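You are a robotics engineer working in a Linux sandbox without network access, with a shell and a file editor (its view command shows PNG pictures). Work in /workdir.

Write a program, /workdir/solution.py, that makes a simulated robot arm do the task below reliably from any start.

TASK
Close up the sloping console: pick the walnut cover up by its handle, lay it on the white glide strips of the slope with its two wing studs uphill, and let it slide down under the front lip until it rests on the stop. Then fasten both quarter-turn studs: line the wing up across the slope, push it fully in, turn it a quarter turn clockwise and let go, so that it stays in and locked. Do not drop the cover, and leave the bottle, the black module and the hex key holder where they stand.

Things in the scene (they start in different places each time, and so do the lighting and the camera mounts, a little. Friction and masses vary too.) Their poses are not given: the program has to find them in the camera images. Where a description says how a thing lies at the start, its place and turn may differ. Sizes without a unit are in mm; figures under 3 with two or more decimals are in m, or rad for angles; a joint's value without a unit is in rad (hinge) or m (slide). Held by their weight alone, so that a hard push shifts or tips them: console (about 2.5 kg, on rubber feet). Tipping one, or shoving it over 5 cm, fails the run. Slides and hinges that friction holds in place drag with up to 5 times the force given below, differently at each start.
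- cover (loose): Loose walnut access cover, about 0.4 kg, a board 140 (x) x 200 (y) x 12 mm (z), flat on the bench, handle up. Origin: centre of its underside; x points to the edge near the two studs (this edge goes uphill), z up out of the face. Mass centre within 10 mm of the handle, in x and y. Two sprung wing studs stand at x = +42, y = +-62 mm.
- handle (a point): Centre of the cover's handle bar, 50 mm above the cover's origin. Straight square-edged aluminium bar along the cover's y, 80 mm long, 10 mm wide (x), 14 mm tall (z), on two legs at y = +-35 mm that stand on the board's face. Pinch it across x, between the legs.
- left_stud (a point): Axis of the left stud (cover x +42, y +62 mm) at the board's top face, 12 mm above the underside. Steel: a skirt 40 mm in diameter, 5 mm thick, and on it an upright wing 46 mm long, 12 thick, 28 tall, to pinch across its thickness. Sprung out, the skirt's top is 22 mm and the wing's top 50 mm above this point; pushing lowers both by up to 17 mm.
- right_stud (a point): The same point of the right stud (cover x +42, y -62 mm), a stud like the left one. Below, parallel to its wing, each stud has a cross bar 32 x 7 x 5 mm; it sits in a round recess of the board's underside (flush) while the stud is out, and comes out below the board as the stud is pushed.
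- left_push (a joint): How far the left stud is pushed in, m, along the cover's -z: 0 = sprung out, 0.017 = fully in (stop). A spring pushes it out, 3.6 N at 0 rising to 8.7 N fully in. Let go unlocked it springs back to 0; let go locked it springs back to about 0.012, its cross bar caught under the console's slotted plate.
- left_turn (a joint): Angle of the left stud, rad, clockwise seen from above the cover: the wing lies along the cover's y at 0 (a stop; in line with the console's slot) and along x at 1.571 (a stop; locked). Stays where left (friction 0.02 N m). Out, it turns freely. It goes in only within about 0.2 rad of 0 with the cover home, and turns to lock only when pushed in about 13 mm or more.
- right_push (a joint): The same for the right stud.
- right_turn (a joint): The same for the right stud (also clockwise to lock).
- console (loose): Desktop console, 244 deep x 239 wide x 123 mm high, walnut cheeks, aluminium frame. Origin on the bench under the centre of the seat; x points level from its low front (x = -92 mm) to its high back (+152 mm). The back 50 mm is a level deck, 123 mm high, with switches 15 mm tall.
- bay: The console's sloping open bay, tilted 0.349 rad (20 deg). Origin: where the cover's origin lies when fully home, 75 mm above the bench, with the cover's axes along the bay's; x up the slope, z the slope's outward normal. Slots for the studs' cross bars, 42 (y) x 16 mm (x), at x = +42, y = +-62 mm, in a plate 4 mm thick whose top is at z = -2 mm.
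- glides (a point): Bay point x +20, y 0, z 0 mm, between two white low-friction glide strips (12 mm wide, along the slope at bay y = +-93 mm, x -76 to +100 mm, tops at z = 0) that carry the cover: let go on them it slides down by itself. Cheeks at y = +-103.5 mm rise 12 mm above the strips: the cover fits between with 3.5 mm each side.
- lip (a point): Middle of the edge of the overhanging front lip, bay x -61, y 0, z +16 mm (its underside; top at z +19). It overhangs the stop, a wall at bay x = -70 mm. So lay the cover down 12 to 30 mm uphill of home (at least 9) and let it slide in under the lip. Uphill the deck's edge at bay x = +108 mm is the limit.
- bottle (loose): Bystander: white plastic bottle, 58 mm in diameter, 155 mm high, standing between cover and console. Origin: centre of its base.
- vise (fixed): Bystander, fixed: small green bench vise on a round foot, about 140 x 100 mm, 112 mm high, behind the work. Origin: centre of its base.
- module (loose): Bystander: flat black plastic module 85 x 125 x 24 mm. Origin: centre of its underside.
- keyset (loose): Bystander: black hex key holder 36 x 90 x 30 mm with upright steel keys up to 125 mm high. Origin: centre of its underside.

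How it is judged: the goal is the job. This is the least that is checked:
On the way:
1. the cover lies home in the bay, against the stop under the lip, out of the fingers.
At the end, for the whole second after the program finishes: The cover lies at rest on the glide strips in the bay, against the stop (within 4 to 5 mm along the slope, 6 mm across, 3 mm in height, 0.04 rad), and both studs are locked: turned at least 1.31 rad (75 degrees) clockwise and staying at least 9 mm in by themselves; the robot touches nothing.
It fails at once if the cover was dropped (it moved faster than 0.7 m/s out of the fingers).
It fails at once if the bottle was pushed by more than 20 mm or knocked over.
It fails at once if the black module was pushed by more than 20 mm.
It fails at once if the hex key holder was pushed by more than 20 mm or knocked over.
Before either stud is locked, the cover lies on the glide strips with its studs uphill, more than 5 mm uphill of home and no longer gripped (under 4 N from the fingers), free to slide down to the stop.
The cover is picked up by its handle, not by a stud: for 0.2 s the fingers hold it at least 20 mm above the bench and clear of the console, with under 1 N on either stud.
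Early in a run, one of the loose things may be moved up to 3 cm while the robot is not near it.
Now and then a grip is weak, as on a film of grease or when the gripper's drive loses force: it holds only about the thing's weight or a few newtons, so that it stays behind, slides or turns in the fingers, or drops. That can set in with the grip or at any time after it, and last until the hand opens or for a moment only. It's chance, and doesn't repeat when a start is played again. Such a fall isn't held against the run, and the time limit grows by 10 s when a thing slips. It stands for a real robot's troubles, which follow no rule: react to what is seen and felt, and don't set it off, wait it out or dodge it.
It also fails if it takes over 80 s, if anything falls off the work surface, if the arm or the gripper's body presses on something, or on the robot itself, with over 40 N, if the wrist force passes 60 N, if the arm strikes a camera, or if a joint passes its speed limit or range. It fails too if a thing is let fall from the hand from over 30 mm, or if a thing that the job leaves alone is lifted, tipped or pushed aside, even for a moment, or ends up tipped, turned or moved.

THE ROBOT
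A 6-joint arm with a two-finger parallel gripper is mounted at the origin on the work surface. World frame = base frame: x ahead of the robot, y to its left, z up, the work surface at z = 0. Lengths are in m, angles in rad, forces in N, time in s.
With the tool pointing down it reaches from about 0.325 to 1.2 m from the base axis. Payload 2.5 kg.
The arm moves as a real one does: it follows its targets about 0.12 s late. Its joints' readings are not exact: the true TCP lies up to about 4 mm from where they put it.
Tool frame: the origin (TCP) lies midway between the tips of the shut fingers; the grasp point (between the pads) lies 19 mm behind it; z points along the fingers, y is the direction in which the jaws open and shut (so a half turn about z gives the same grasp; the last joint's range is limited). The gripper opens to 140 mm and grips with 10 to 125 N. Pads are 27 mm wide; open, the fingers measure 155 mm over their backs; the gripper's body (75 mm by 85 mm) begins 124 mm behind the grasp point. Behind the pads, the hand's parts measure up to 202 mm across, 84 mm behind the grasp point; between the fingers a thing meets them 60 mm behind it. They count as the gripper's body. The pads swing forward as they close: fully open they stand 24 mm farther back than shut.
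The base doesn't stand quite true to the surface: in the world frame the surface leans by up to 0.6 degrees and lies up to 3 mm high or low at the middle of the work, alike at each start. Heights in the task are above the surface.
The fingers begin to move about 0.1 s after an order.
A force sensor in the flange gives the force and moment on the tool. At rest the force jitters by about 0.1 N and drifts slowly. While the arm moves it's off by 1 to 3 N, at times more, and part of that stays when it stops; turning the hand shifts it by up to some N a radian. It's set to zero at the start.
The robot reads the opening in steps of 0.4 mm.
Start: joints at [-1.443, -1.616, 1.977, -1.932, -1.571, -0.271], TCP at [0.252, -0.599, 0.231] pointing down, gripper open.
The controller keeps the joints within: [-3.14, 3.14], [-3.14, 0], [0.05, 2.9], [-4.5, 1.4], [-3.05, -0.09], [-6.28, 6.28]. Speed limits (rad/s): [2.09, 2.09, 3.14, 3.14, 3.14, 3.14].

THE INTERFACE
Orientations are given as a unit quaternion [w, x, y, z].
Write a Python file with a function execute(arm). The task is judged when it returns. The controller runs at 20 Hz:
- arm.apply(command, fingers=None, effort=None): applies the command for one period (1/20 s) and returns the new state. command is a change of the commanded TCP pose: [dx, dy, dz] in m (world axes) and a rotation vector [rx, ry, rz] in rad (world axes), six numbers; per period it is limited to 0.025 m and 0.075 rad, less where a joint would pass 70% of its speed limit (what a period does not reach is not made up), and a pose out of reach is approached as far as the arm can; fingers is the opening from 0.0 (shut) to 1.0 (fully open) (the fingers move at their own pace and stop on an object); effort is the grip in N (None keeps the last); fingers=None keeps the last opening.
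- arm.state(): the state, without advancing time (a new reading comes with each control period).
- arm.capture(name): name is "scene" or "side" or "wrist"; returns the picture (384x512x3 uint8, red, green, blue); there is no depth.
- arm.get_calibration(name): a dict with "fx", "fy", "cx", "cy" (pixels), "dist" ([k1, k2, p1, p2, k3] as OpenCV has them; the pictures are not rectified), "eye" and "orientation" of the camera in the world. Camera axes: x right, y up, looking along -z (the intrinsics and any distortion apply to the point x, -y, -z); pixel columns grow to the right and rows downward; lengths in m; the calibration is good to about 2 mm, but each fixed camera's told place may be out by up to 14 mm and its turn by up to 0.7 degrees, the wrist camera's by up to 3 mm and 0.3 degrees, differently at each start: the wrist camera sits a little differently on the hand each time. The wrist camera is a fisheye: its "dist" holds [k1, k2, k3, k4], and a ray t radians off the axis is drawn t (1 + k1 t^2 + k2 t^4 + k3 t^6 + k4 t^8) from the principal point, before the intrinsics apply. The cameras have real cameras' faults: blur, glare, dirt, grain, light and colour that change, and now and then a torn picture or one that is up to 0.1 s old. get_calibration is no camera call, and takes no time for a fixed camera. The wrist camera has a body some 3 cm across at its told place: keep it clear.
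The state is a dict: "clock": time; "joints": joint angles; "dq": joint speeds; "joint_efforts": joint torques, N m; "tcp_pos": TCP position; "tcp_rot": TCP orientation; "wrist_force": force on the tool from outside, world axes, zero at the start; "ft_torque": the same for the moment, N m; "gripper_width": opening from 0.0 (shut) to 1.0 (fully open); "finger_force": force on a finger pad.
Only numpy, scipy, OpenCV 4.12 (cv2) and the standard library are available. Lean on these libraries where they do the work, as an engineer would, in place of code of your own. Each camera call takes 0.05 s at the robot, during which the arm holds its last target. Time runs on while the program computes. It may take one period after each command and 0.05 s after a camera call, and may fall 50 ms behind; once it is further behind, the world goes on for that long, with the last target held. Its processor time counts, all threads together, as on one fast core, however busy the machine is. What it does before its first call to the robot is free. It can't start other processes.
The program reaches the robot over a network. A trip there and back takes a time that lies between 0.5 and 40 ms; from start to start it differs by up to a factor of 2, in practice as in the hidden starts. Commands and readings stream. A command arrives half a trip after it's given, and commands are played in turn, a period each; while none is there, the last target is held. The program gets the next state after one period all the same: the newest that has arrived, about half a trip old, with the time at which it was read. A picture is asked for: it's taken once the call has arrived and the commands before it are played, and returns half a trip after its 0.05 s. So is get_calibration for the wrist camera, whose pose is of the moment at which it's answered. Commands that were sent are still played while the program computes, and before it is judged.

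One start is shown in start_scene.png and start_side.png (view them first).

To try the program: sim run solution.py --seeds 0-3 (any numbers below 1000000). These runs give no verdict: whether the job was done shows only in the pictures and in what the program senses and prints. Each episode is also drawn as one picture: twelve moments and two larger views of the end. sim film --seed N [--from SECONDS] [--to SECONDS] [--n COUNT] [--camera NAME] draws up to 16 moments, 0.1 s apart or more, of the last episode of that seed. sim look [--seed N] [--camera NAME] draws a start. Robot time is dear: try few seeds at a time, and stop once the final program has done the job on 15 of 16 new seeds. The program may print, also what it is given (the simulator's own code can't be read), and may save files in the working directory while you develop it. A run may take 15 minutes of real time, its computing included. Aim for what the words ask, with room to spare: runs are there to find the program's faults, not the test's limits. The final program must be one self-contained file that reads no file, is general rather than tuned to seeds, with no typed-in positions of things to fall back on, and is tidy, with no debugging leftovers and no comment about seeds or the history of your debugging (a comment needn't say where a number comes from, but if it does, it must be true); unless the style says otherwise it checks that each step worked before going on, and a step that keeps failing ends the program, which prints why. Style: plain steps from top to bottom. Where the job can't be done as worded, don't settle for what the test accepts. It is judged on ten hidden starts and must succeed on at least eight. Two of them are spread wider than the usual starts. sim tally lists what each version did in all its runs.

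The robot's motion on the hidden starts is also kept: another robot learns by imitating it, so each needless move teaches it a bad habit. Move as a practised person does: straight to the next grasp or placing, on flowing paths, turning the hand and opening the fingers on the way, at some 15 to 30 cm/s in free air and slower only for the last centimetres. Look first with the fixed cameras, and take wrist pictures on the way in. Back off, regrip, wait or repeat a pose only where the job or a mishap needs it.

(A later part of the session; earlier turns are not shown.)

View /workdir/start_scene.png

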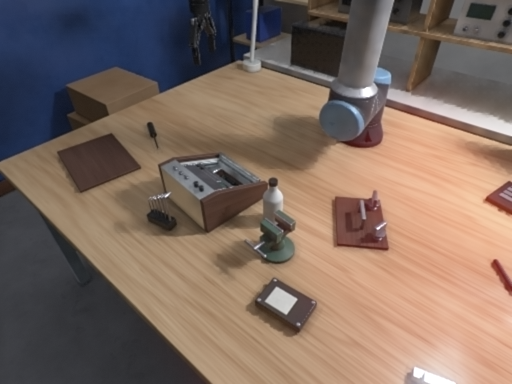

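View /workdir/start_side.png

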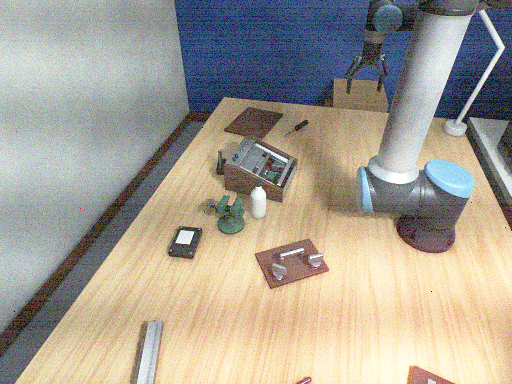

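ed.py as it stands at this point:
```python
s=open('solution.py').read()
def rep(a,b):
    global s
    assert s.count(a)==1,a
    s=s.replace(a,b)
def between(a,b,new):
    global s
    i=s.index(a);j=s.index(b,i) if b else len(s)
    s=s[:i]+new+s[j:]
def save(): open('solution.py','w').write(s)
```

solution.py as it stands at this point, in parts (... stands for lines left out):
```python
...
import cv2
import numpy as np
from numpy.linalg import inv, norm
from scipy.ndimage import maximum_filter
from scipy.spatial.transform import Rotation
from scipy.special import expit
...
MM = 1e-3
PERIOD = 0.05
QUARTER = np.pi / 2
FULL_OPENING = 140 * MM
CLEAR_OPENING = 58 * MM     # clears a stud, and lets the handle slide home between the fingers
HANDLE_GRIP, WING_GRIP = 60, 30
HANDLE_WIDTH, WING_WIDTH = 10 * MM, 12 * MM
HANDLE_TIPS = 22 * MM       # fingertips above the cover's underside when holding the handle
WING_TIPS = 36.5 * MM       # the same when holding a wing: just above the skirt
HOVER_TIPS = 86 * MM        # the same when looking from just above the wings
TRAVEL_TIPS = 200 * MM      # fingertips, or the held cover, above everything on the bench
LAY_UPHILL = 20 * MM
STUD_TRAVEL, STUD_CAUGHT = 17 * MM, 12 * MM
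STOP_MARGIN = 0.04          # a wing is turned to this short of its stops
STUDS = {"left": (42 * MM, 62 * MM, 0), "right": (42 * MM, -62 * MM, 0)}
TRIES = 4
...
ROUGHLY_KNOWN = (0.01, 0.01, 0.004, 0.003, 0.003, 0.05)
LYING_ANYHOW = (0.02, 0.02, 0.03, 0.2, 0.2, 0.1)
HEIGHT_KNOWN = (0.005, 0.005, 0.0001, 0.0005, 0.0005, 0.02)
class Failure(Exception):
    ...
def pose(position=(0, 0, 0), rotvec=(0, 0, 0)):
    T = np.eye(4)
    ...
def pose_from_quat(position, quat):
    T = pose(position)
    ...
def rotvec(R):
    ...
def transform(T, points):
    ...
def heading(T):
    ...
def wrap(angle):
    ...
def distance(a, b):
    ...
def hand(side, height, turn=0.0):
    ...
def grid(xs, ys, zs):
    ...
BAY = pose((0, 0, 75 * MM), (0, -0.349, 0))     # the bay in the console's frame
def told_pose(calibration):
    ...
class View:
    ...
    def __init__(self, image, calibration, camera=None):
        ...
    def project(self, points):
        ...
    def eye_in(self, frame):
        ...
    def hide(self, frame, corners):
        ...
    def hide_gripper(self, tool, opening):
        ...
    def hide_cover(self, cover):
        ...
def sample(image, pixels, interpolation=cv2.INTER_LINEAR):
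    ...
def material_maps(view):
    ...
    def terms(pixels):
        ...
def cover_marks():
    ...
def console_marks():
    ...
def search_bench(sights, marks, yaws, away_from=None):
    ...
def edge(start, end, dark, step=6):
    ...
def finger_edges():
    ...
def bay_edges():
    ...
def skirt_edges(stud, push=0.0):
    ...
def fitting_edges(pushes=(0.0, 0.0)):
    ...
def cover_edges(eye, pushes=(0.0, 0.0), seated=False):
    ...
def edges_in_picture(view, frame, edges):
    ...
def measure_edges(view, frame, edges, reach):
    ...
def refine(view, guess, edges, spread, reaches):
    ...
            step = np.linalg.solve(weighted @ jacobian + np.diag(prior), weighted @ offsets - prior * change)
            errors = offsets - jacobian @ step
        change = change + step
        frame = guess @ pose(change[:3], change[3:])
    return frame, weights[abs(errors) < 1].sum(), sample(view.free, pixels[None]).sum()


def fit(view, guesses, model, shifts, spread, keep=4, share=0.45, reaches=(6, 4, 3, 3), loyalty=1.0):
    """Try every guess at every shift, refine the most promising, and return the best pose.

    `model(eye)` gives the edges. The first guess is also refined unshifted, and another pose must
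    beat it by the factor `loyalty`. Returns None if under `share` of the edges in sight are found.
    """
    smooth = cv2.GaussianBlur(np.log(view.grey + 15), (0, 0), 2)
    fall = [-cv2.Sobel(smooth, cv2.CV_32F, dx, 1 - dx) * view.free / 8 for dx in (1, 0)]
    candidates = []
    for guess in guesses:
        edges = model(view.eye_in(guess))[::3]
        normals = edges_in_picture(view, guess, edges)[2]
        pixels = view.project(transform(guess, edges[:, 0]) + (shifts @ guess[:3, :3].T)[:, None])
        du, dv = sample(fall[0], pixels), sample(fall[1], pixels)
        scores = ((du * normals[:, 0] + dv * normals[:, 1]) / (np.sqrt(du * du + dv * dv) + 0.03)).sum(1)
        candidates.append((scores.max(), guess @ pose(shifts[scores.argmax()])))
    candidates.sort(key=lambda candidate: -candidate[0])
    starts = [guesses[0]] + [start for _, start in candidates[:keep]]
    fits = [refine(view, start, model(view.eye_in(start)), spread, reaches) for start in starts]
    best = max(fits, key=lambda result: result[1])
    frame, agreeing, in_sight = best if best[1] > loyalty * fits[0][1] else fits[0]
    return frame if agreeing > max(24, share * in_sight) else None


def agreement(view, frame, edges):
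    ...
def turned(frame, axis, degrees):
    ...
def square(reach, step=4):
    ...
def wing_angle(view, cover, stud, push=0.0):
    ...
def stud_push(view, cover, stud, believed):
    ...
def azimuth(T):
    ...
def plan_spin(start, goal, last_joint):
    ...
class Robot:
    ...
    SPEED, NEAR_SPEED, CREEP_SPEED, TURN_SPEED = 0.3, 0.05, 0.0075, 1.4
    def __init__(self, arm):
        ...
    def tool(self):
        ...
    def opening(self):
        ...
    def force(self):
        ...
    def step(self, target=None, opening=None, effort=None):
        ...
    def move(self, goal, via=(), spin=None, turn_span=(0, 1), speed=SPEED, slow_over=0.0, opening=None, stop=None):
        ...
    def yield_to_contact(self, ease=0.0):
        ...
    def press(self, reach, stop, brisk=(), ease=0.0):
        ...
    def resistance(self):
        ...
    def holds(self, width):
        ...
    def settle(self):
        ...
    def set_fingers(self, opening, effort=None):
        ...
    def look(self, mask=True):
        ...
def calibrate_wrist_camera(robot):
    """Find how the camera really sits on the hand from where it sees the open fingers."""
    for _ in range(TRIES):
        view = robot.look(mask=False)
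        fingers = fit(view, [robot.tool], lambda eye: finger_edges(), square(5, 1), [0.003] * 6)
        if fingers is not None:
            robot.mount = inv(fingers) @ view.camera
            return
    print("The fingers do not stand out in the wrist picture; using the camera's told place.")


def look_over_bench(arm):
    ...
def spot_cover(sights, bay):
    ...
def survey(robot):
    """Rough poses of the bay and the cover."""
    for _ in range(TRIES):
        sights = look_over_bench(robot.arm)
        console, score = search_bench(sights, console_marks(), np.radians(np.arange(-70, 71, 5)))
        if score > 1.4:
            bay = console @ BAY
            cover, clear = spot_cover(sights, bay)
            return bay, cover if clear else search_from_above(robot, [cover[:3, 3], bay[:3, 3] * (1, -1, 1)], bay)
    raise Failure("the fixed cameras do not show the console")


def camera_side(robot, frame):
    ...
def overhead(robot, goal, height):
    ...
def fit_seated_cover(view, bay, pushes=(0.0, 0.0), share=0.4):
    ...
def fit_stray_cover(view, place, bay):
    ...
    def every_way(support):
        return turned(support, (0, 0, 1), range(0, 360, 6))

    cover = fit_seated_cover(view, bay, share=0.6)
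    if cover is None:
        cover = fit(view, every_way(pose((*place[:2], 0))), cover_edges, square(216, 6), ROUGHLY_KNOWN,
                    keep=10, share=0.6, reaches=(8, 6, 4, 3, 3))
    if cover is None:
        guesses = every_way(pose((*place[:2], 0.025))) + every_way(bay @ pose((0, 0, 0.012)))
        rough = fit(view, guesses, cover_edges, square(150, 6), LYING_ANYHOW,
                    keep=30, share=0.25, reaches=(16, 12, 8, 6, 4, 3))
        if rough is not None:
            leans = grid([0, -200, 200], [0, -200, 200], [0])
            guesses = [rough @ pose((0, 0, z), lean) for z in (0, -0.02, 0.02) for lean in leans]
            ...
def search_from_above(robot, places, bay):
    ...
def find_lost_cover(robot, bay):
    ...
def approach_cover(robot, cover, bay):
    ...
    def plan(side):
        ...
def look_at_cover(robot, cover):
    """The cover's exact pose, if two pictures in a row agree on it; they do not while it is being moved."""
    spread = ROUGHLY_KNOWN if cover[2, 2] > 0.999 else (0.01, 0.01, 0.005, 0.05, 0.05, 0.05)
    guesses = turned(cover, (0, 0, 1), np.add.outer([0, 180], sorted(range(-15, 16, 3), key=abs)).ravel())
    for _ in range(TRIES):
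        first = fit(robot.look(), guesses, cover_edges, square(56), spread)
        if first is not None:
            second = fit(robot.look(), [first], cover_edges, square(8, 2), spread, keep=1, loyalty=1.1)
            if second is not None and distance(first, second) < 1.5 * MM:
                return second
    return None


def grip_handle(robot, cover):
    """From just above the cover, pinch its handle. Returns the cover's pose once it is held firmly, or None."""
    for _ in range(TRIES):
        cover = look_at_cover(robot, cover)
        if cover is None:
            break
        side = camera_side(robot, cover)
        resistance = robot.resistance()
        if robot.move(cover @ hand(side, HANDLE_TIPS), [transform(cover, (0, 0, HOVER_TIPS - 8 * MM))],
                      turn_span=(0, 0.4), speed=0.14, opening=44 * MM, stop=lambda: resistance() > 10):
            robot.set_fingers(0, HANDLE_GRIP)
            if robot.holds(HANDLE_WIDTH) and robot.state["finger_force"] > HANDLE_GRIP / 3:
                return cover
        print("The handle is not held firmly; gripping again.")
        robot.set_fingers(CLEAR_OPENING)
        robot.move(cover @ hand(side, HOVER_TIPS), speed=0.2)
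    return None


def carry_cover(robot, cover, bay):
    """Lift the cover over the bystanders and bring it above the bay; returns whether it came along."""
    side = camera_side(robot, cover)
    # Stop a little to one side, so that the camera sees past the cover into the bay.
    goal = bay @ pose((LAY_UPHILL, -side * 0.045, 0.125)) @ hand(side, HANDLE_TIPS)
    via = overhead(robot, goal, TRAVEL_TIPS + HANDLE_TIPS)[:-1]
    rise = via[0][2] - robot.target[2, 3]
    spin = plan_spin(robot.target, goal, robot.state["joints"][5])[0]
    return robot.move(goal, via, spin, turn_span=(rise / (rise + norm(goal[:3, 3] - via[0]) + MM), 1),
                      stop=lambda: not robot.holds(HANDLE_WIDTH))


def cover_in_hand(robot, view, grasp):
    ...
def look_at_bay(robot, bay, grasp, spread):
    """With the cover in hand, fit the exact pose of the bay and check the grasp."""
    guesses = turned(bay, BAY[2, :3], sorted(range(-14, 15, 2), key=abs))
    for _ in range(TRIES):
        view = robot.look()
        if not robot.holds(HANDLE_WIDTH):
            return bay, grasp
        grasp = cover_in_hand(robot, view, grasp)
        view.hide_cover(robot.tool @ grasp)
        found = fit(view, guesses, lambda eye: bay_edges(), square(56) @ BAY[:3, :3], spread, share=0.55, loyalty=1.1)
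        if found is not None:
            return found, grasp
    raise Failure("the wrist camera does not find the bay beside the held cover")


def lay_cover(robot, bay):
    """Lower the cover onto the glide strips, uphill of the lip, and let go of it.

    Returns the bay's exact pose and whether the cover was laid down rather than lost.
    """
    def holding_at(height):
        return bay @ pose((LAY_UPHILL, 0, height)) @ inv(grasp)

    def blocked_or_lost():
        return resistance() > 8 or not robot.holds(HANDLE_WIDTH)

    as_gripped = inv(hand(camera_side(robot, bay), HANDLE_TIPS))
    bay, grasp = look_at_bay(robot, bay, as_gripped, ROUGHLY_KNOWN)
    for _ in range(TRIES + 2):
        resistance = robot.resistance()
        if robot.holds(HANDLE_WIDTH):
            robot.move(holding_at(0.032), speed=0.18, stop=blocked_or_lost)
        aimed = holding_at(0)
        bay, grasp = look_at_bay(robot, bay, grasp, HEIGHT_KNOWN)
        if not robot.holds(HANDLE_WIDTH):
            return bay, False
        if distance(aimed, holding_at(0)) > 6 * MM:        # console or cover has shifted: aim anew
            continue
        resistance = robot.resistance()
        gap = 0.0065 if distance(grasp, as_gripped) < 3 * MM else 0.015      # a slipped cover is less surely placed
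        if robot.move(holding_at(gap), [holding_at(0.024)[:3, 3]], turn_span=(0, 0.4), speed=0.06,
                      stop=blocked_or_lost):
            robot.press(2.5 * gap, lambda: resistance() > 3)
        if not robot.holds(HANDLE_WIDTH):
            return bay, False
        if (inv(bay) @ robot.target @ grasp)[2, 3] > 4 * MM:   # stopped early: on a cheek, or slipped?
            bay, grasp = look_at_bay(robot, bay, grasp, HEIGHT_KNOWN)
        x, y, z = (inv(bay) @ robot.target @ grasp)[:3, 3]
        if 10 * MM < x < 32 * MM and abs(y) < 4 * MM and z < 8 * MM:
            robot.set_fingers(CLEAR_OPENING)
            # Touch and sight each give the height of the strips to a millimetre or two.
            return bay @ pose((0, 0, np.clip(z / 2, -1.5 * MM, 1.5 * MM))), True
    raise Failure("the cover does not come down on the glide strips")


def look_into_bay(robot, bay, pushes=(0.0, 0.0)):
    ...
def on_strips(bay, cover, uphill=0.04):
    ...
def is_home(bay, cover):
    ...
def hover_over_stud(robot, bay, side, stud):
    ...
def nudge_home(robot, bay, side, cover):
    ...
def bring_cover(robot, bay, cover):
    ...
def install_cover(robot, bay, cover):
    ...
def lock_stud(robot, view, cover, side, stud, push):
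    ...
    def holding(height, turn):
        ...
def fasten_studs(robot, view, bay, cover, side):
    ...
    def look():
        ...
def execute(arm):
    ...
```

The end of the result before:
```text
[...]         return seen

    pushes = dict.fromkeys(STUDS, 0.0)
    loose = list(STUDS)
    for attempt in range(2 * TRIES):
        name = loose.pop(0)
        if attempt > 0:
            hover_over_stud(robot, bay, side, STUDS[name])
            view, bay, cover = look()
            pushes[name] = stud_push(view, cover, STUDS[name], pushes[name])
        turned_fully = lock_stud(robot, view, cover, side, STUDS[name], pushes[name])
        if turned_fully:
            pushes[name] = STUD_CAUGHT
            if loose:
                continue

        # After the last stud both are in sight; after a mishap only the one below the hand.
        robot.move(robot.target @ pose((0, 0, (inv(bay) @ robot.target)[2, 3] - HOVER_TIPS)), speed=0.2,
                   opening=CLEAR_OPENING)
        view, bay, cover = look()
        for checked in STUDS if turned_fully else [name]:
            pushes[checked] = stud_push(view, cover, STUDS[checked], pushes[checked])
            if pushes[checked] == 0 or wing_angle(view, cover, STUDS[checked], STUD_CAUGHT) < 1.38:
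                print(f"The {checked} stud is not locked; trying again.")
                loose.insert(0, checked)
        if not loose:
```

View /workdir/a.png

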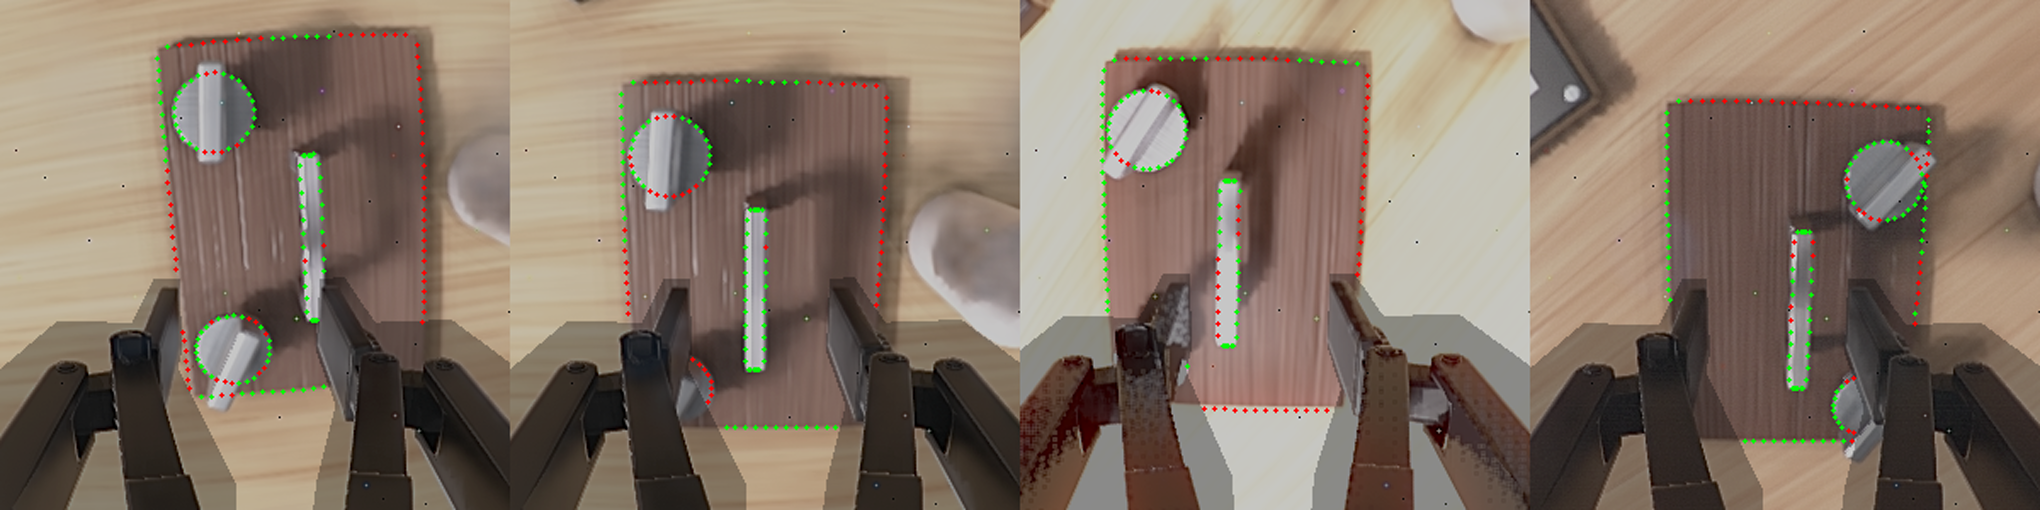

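```bash
cd /workdir; cat > t11.py <<'E'
import pickle
from solution import *
np.set_printoptions(precision=2,suppress=True,linewidth=220)
Ls=[pickle.load(open(f'd/r{s}.pkl','rb'))['fits'] for s in [3,4,5,6]+list(range(8,28))]
for w in ([.2,.4,.4],[0,.6,.4],[-.3,1.1,.2],[-.6,1.4,.2],[-1,2,0]):
    out=[]
    for k in (0,1,-2,-1):
        r=[]
        for F in Ls:
            t,im,cal,cam,free,(T,n,m),E,ok,g=F[k];v=View(im,cal,cam);v.free=free.astype('f4')
            grey=im.astype('f4')@np.float32(w);med=cv2.medianBlur(grey,3);v.grey=cv2.GaussianBlur(np.where(abs(grey-med)>30,med,grey),(0,0),.8)
            _,a,b=refine(v,T,E,ROUGHLY_KNOWN if k==1 else HEIGHT_KNOWN,(6,4,3,3));r.append(a/b)
        out.append((min(r),np.mean(r)))
    print(w,np.ravel(out))
E
python3 t11.py
```

```text
[0.2, 0.4, 0.4] [0.77 0.95 0.56 0.79 0.56 0.73 0.61 0.89]
[0, 0.6, 0.4] [0.77 0.95 0.58 0.79 0.55 0.73 0.61 0.89]
[-0.3, 1.1, 0.2] [0.77 0.95 0.57 0.8  0.55 0.73 0.6  0.9 ]
[-0.6, 1.4, 0.2] [0.77 0.95 0.58 0.81 0.56 0.73 0.6  0.9 ]
[-1, 2, 0] [0.76 0.95 0.56 0.82 0.57 0.74 0.61 0.9 ]
```

```bash
cd /workdir; python3 - <<'E'
from ed import *
import ed,re
rep('''    """The cover's exact pose, if two pictures in a row agree on it; they do not while it is being moved."""
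''','''    """The cover's exact pose, if two pictures in a row agree on it; they do not while it is being moved."""
    def model(eye):     # shadows blur the board's outline, so skirts and handle count double
        return np.vstack([cover_edges(eye), fitting_edges()])

''')
rep('fit(robot.look(), guesses, cover_edges, square(56), spread)','fit(robot.look(), guesses, model, square(60), spread)')
rep('fit(robot.look(), [first], cover_edges,','fit(robot.look(), [first], model,')
rep('share=0.45, reaches=(6, 4, 3, 3), loyalty=1.0)','share=0.45, least=24, reaches=(6, 4, 3, 3), loyalty=1.0)')
rep('max(24, share * in_sight)','max(least, share * in_sight)')
rep('''    beat it by the factor `loyalty`. Returns None if under `share` of the edges in sight are found.
''','''    beat it by the factor `loyalty`. Returns None unless `least` edge points are found, and `share`
    of those in sight.
''')
rep('''            leans = grid([0, -200, 200], [0, -200, 200], [0])
''','''            leans = [(x, y, 0) for x in (0, -0.2, 0.2) for y in (0, -0.2, 0.2)]
''')
rep('''def carry_cover(''','''def peeking_pose(robot, bay, side, aside=0.045):
    """The hand above the bay and a little to one side, so that the camera sees past the held cover."""
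    return bay @ pose((LAY_UPHILL, -side * aside, 0.125)) @ hand(side, HANDLE_TIPS)


def carry_cover('''.replace('peeking_pose(robot, ','peeking_pose('))
between('''    side = camera_side(robot, cover)
    # Stop a little''','    via = overhead(robot, goal, TRAVEL_TIPS + H','''    goal = peeking_pose(bay, camera_side(robot, cover))
''')
between('''    for _ in range(TRIES):
        view = robot.look()
        if not robot.holds(HANDLE_WIDTH):''','def lay_cover(','''    for attempt in range(TRIES):
        if attempt > 1:
            robot.move(peeking_pose(bay, camera_side(robot, bay), 0.03 * attempt), speed=0.18)
        view = robot.look()
        if not robot.holds(HANDLE_WIDTH):
            return bay, grasp
        grasp = cover_in_hand(robot, view, grasp)
        view.hide_cover(robot.tool @ grasp)
        found = fit(view, guesses, lambda eye: bay_edges(), level_shifts, spread, share=0.55, least=50, loyalty=1.1)
        if found is not None:
            return found, grasp
    raise Failure("the wrist camera does not find the bay beside the held cover")


''')
rep('''    guesses = turned(bay, BAY[2, :3], sorted(range(-14, 15, 2), key=abs))
''','''    guesses = turned(bay, BAY[2, :3], sorted(range(-14, 15, 2), key=abs))      # about the vertical
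    level_shifts = square(60) @ BAY[:3, :3]
''')
ed.s=re.sub(r'\brotvec\(','rotation_vector(',ed.s)
save()
E
sed -i 's/\brotvec(/rotation_vector(/g' harness.py; awk 'length>120' solution.py; wc -l solution.py; sim run solution.py --seeds 100-115
```

```text
926 solution.py
seed 100: ran (25.66 s, 0.82 s of it while the program computed)
  peaks (forces smoothed over 0.04 s; joint_speed as a share of its limit): {'wrist_N': 23.42, 'joint_speed': 0.54}
  printed:
    Done: the cover is home and both studs are locked.
seed 101: ran (27.28 s, 0.88 s of it while the program computed)
  peaks (forces smoothed over 0.04 s; joint_speed as a share of its limit): {'wrist_N': 23.95, 'joint_speed': 0.51}
  printed:
    Done: the cover is home and both studs are locked.
seed 102: ran (25.2 s, 0.78 s of it while the program computed)
  peaks (forces smoothed over 0.04 s; joint_speed as a share of its limit): {'wrist_N': 23.72, 'joint_speed': 0.54}
  printed:
    Done: the cover is home and both studs are locked.
seed 103: ran (25.87 s, 0.68 s of it while the program computed)
  peaks (forces smoothed over 0.04 s; joint_speed as a share of its limit): {'wrist_N': 22.96, 'joint_speed': 0.51}
  printed:
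    Done: the cover is home and both studs are locked.
seed 104: ran (31.73 s, 2.77 s of it while the program computed)
  peaks (forces smoothed over 0.04 s; joint_speed as a share of its limit): {'wrist_N': 26.71, 'joint_speed': 0.56}
  printed:
    The cover was missed, lost or badly laid; looking for it.
    Done: the cover is home and both studs are locked.
seed 105: ran (25.76 s, 0.81 s of it while the program computed)
  peaks (forces smoothed over 0.04 s; joint_speed as a share of its limit): {'wrist_N': 28.48, 'joint_speed': 0.56}
  printed:
    Done: the cover is home and both studs are locked.
seed 106: ran (28.42 s, 0.78 s of it while the program computed)
  peaks (forces smoothed over 0.04 s; joint_speed as a share of its limit): {'wrist_N': 22.34, 'joint_speed': 0.57}
  printed:
    Done: the cover is home and both studs are locked.
seed 107: ran (31.69 s, 2.7 s of it while the program computed)
  peaks (forces smoothed over 0.04 s; joint_speed as a share of its limit): {'wrist_N': 23.8, 'joint_speed': 0.53}
  printed:
    The cover was missed, lost or badly laid; looking for it.
    Done: the cover is home and both studs are locked.
seed 108: ran (25.77 s, 0.83 s of it while the program computed)
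  peaks (forces smoothed over 0.04 s; joint_speed as a share of its limit): {'wrist_N': 24.31, 'joint_speed': 0.53}
  printed:
    Done: the cover is home and both studs are locked.
seed 109: ran (27.19 s, 0.7 s of it while the program computed)
  peaks (forces smoothed over 0.04 s; joint_speed as a share of its limit): {'wrist_N': 21.13, 'joint_speed': 0.5}
  printed:
    Done: the cover is home and both studs are locked.
seed 110: ran (32.7 s, 2.55 s of it while the program computed)
  peaks (forces smoothed over 0.04 s; joint_speed as a share of its limit): {'wrist_N': 24.54, 'joint_speed': 0.5}
  printed:
    The cover was missed, lost or badly laid; looking for it.
    Done: the cover is home and both studs are locked.
seed 111: ran (25.47 s, 0.78 s of it while the program computed)
  peaks (forces smoothed over 0.04 s; joint_speed as a share of its limit): {'wrist_N': 25.09, 'joint_speed': 0.56}
  printed:
    Done: the cover is home and both studs are locked.
seed 112: ran (25.37 s, 0.82 s of it while the program computed)
  peaks (forces smoothed over 0.04 s; joint_speed as a share of its limit): {'wrist_N': 25.11, 'joint_speed': 0.51}
  printed:
    Done: the cover is home and both studs are locked.
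seed 113: ran (25.32 s, 0.82 s of it while the program computed)
  peaks (forces smoothed over 0.04 s; joint_speed as a share of its limit): {'wrist_N': 21.85, 'joint_speed': 0.53}
  printed:
    Done: the cover is home and both studs are locked.
seed 114: ran (26.5 s, 0.66 s of it while the program computed)
  peaks (forces smoothed over 0.04 s; joint_speed as a share of its limit): {'wrist_N': 18.1, 'joint_speed': 0.48}
  printed:
    Done: the cover is home and both studs are locked.
seed 115: ran (27.42 s, 0.78 s of it while the program computed)
  peaks (forces smoothed over 0.04 s; joint_speed as a share of its limit): {'wrist_N': 21.17, 'joint_speed': 0.5}
  printed:
    Done: the cover is home and both studs are locked.
seed 100 drawn, picture: /workdir/pics/film_75_100.png
seed 101 drawn, picture: /workdir/pics/film_75_101.png
seed 102 drawn, picture: /workdir/pics/film_75_102.png
seed 103 drawn, picture: /workdir/pics/film_75_103.png
seed 104 drawn, picture: /workdir/pics/film_75_104.png
seed 105 drawn, picture: /workdir/pics/film_75_105.png
seed 106 drawn, picture: /workdir/pics/film_75_106.png
seed 107 drawn, picture: /workdir/pics/film_75_107.png
seed 108 drawn, picture: /workdir/pics/film_75_108.png
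seed 109 drawn, picture: /workdir/pics/film_75_109.png
seed 110 drawn, picture: /workdir/pics/film_75_110.png
seed 111 drawn, picture: /workdir/pics/film_75_111.png
seed 112 drawn, picture: /workdir/pics/film_75_112.png
seed 113 drawn, picture: /workdir/pics/film_75_113.png
seed 114 drawn, picture: /workdir/pics/film_75_114.png
seed 115 drawn, picture: /workdir/pics/film_75_115.png
16 run
```

```bash
cd /workdir; sim tally | tail -2; sim film --seed 104 --from 2.5 --to 11 --n 12 --camera wrist; sim film --seed 107 --from 2.5 --to 11 --n 12 --camera wrist; sim film --seed 110 --from 3.5 --to 12 --n 12 --camera wrist; python3 - <<'E'
import cv2,glob,numpy as np,os
fs=[max(glob.glob(f'pics/part_*_{s}.png'),key=os.path.getmtime) for s in (104,107,110)]
cv2.imwrite('a.png',np.vstack([cv2.imread(f) for f in fs]))
o=[cv2.resize(cv2.imread(f'pics/film_75_{s}.png')[675:1000,80:560],None,fx=1,fy=1) for s in range(100,116)]
cv2.imwrite('b.png',np.vstack([np.hstack(o[i:i+4]) for i in range(0,16,4)]))
E
```

View /workdir/a.png

View /workdir/b.png

```text
version 13, dev.py: 1 runs, on seeds 27; peak wrist force 25 N, highest fall 0 mm, largest shift of a thing to be left alone 0 mm
version 14, solution.py as it stands: 16 runs, on seeds 100-115; peak wrist force 28 N, highest fall 0 mm, largest shift of a thing to be left alone 0 mm
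picture: /workdir/pics/part_2_104.png
picture: /workdir/pics/part_3_107.png
picture: /workdir/pics/part_4_110.png
```

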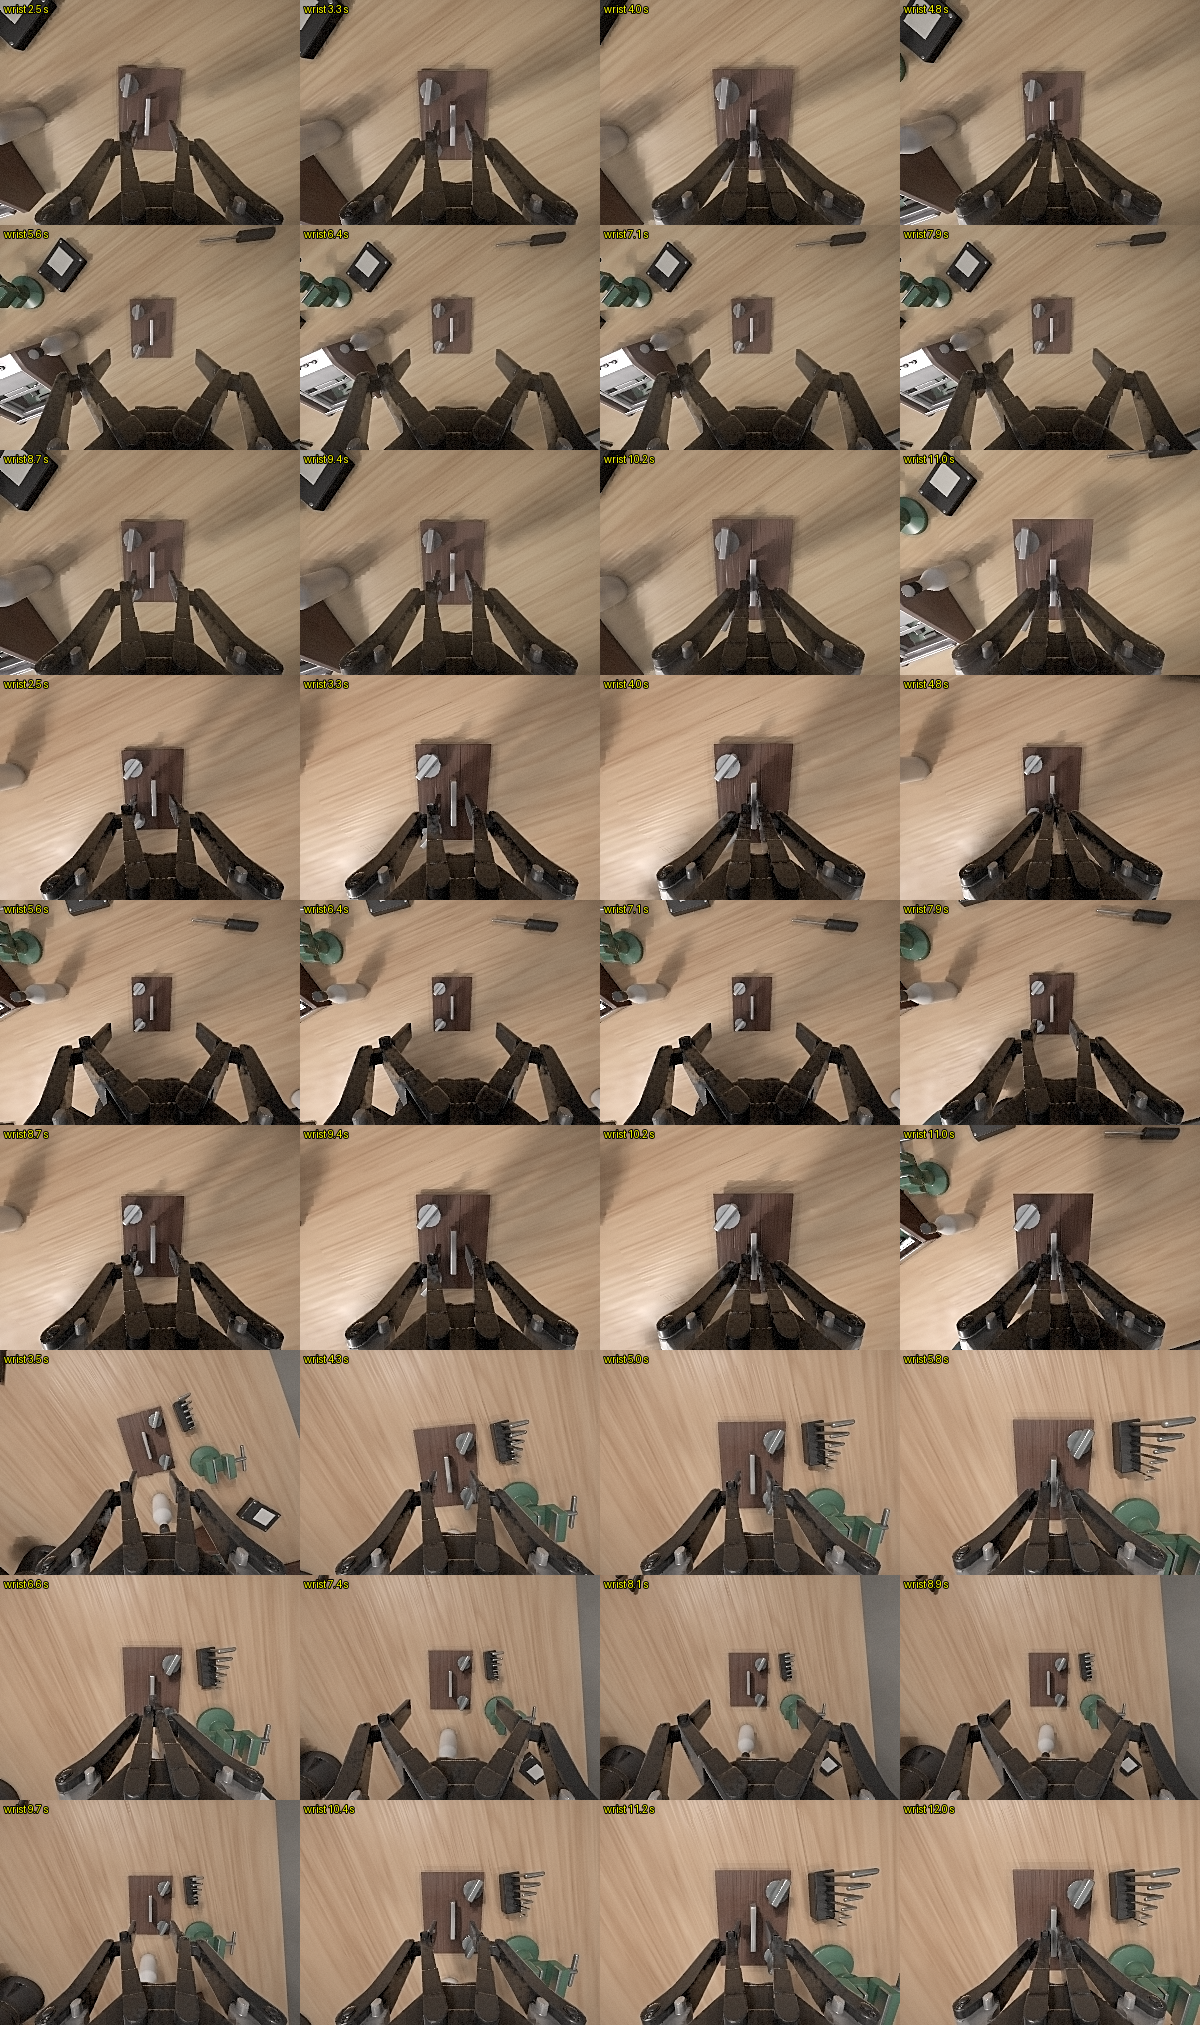

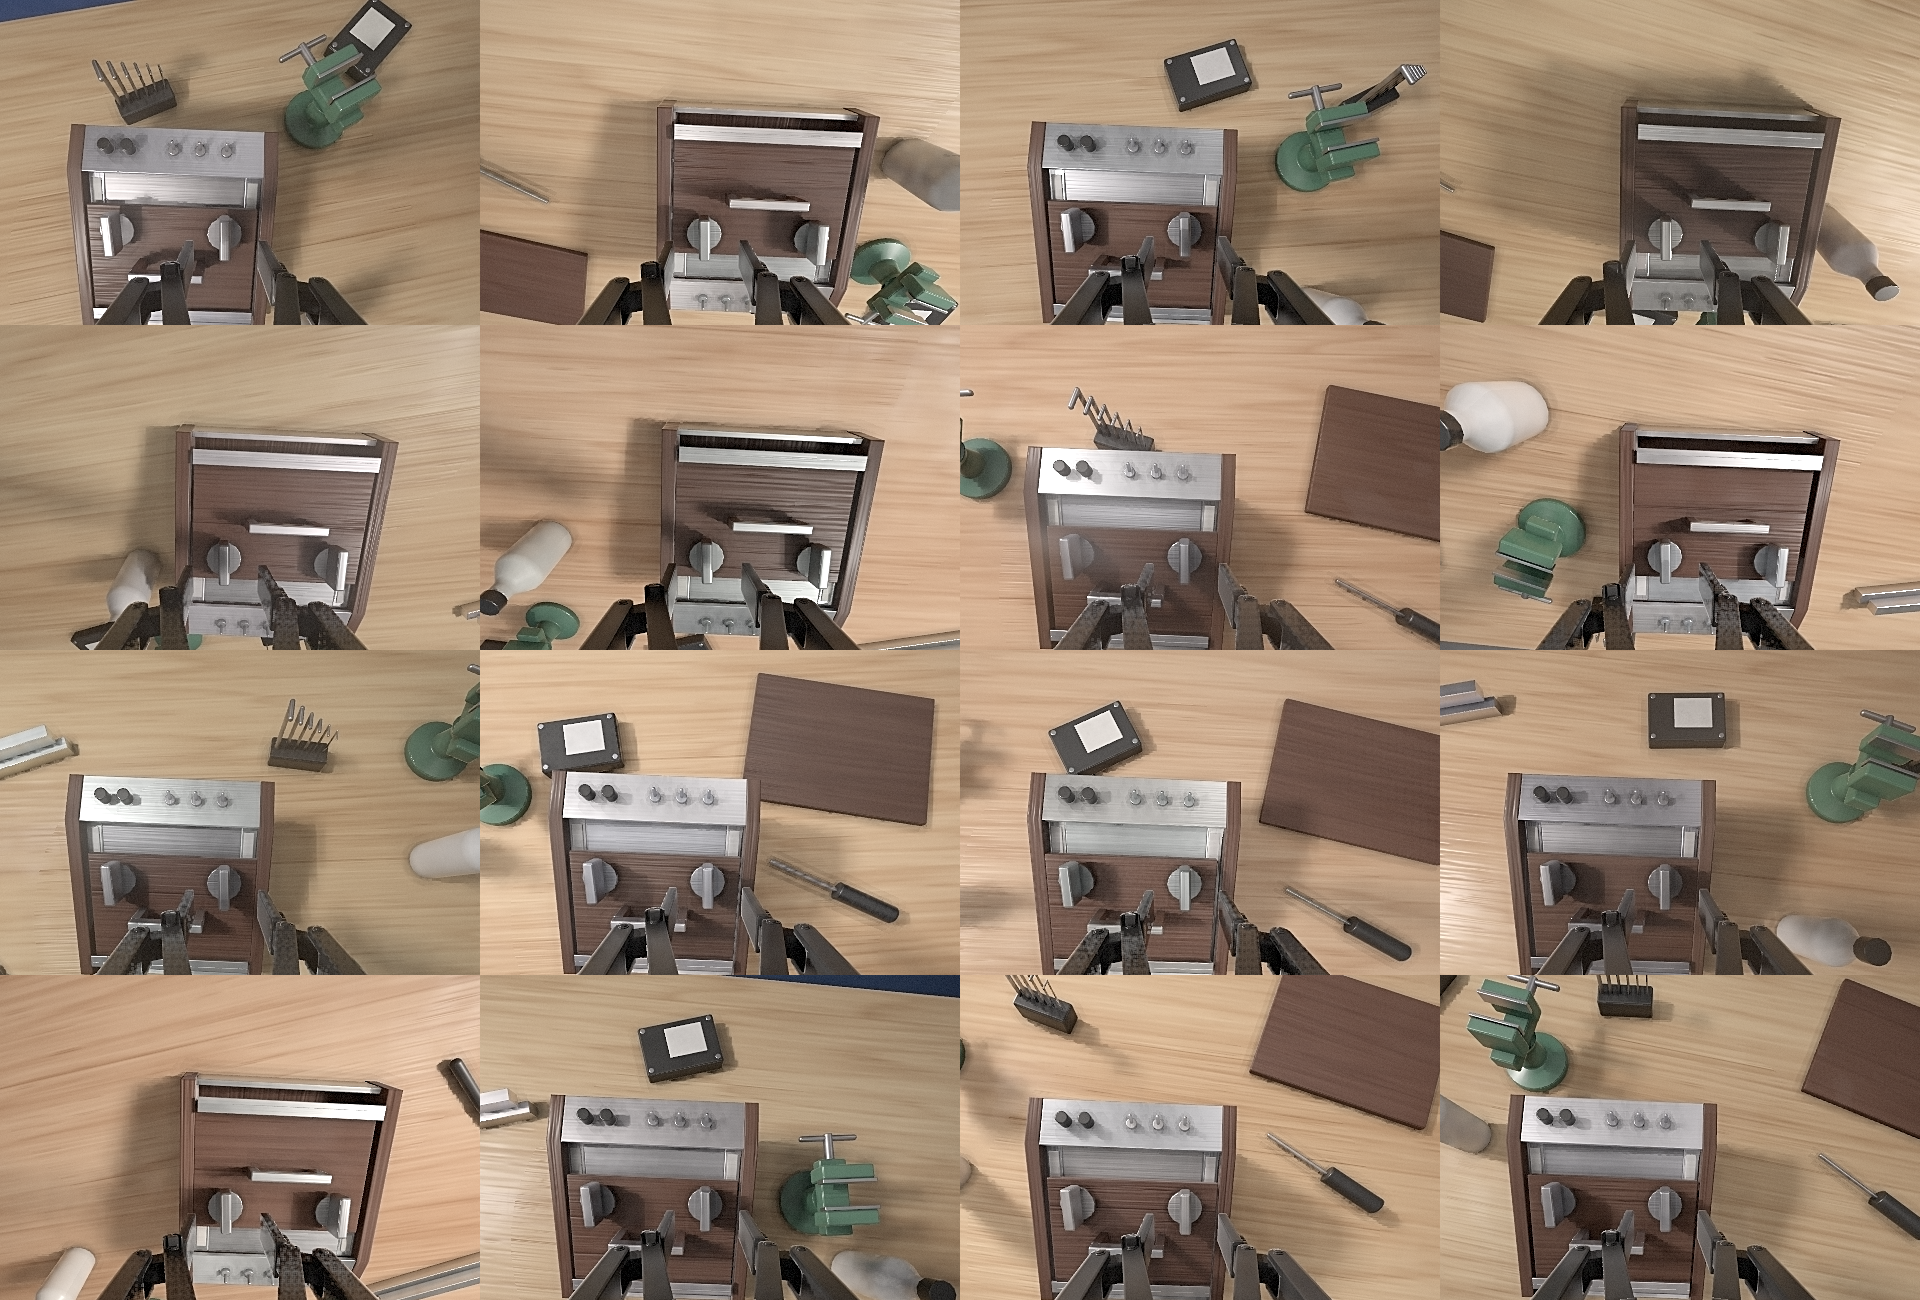

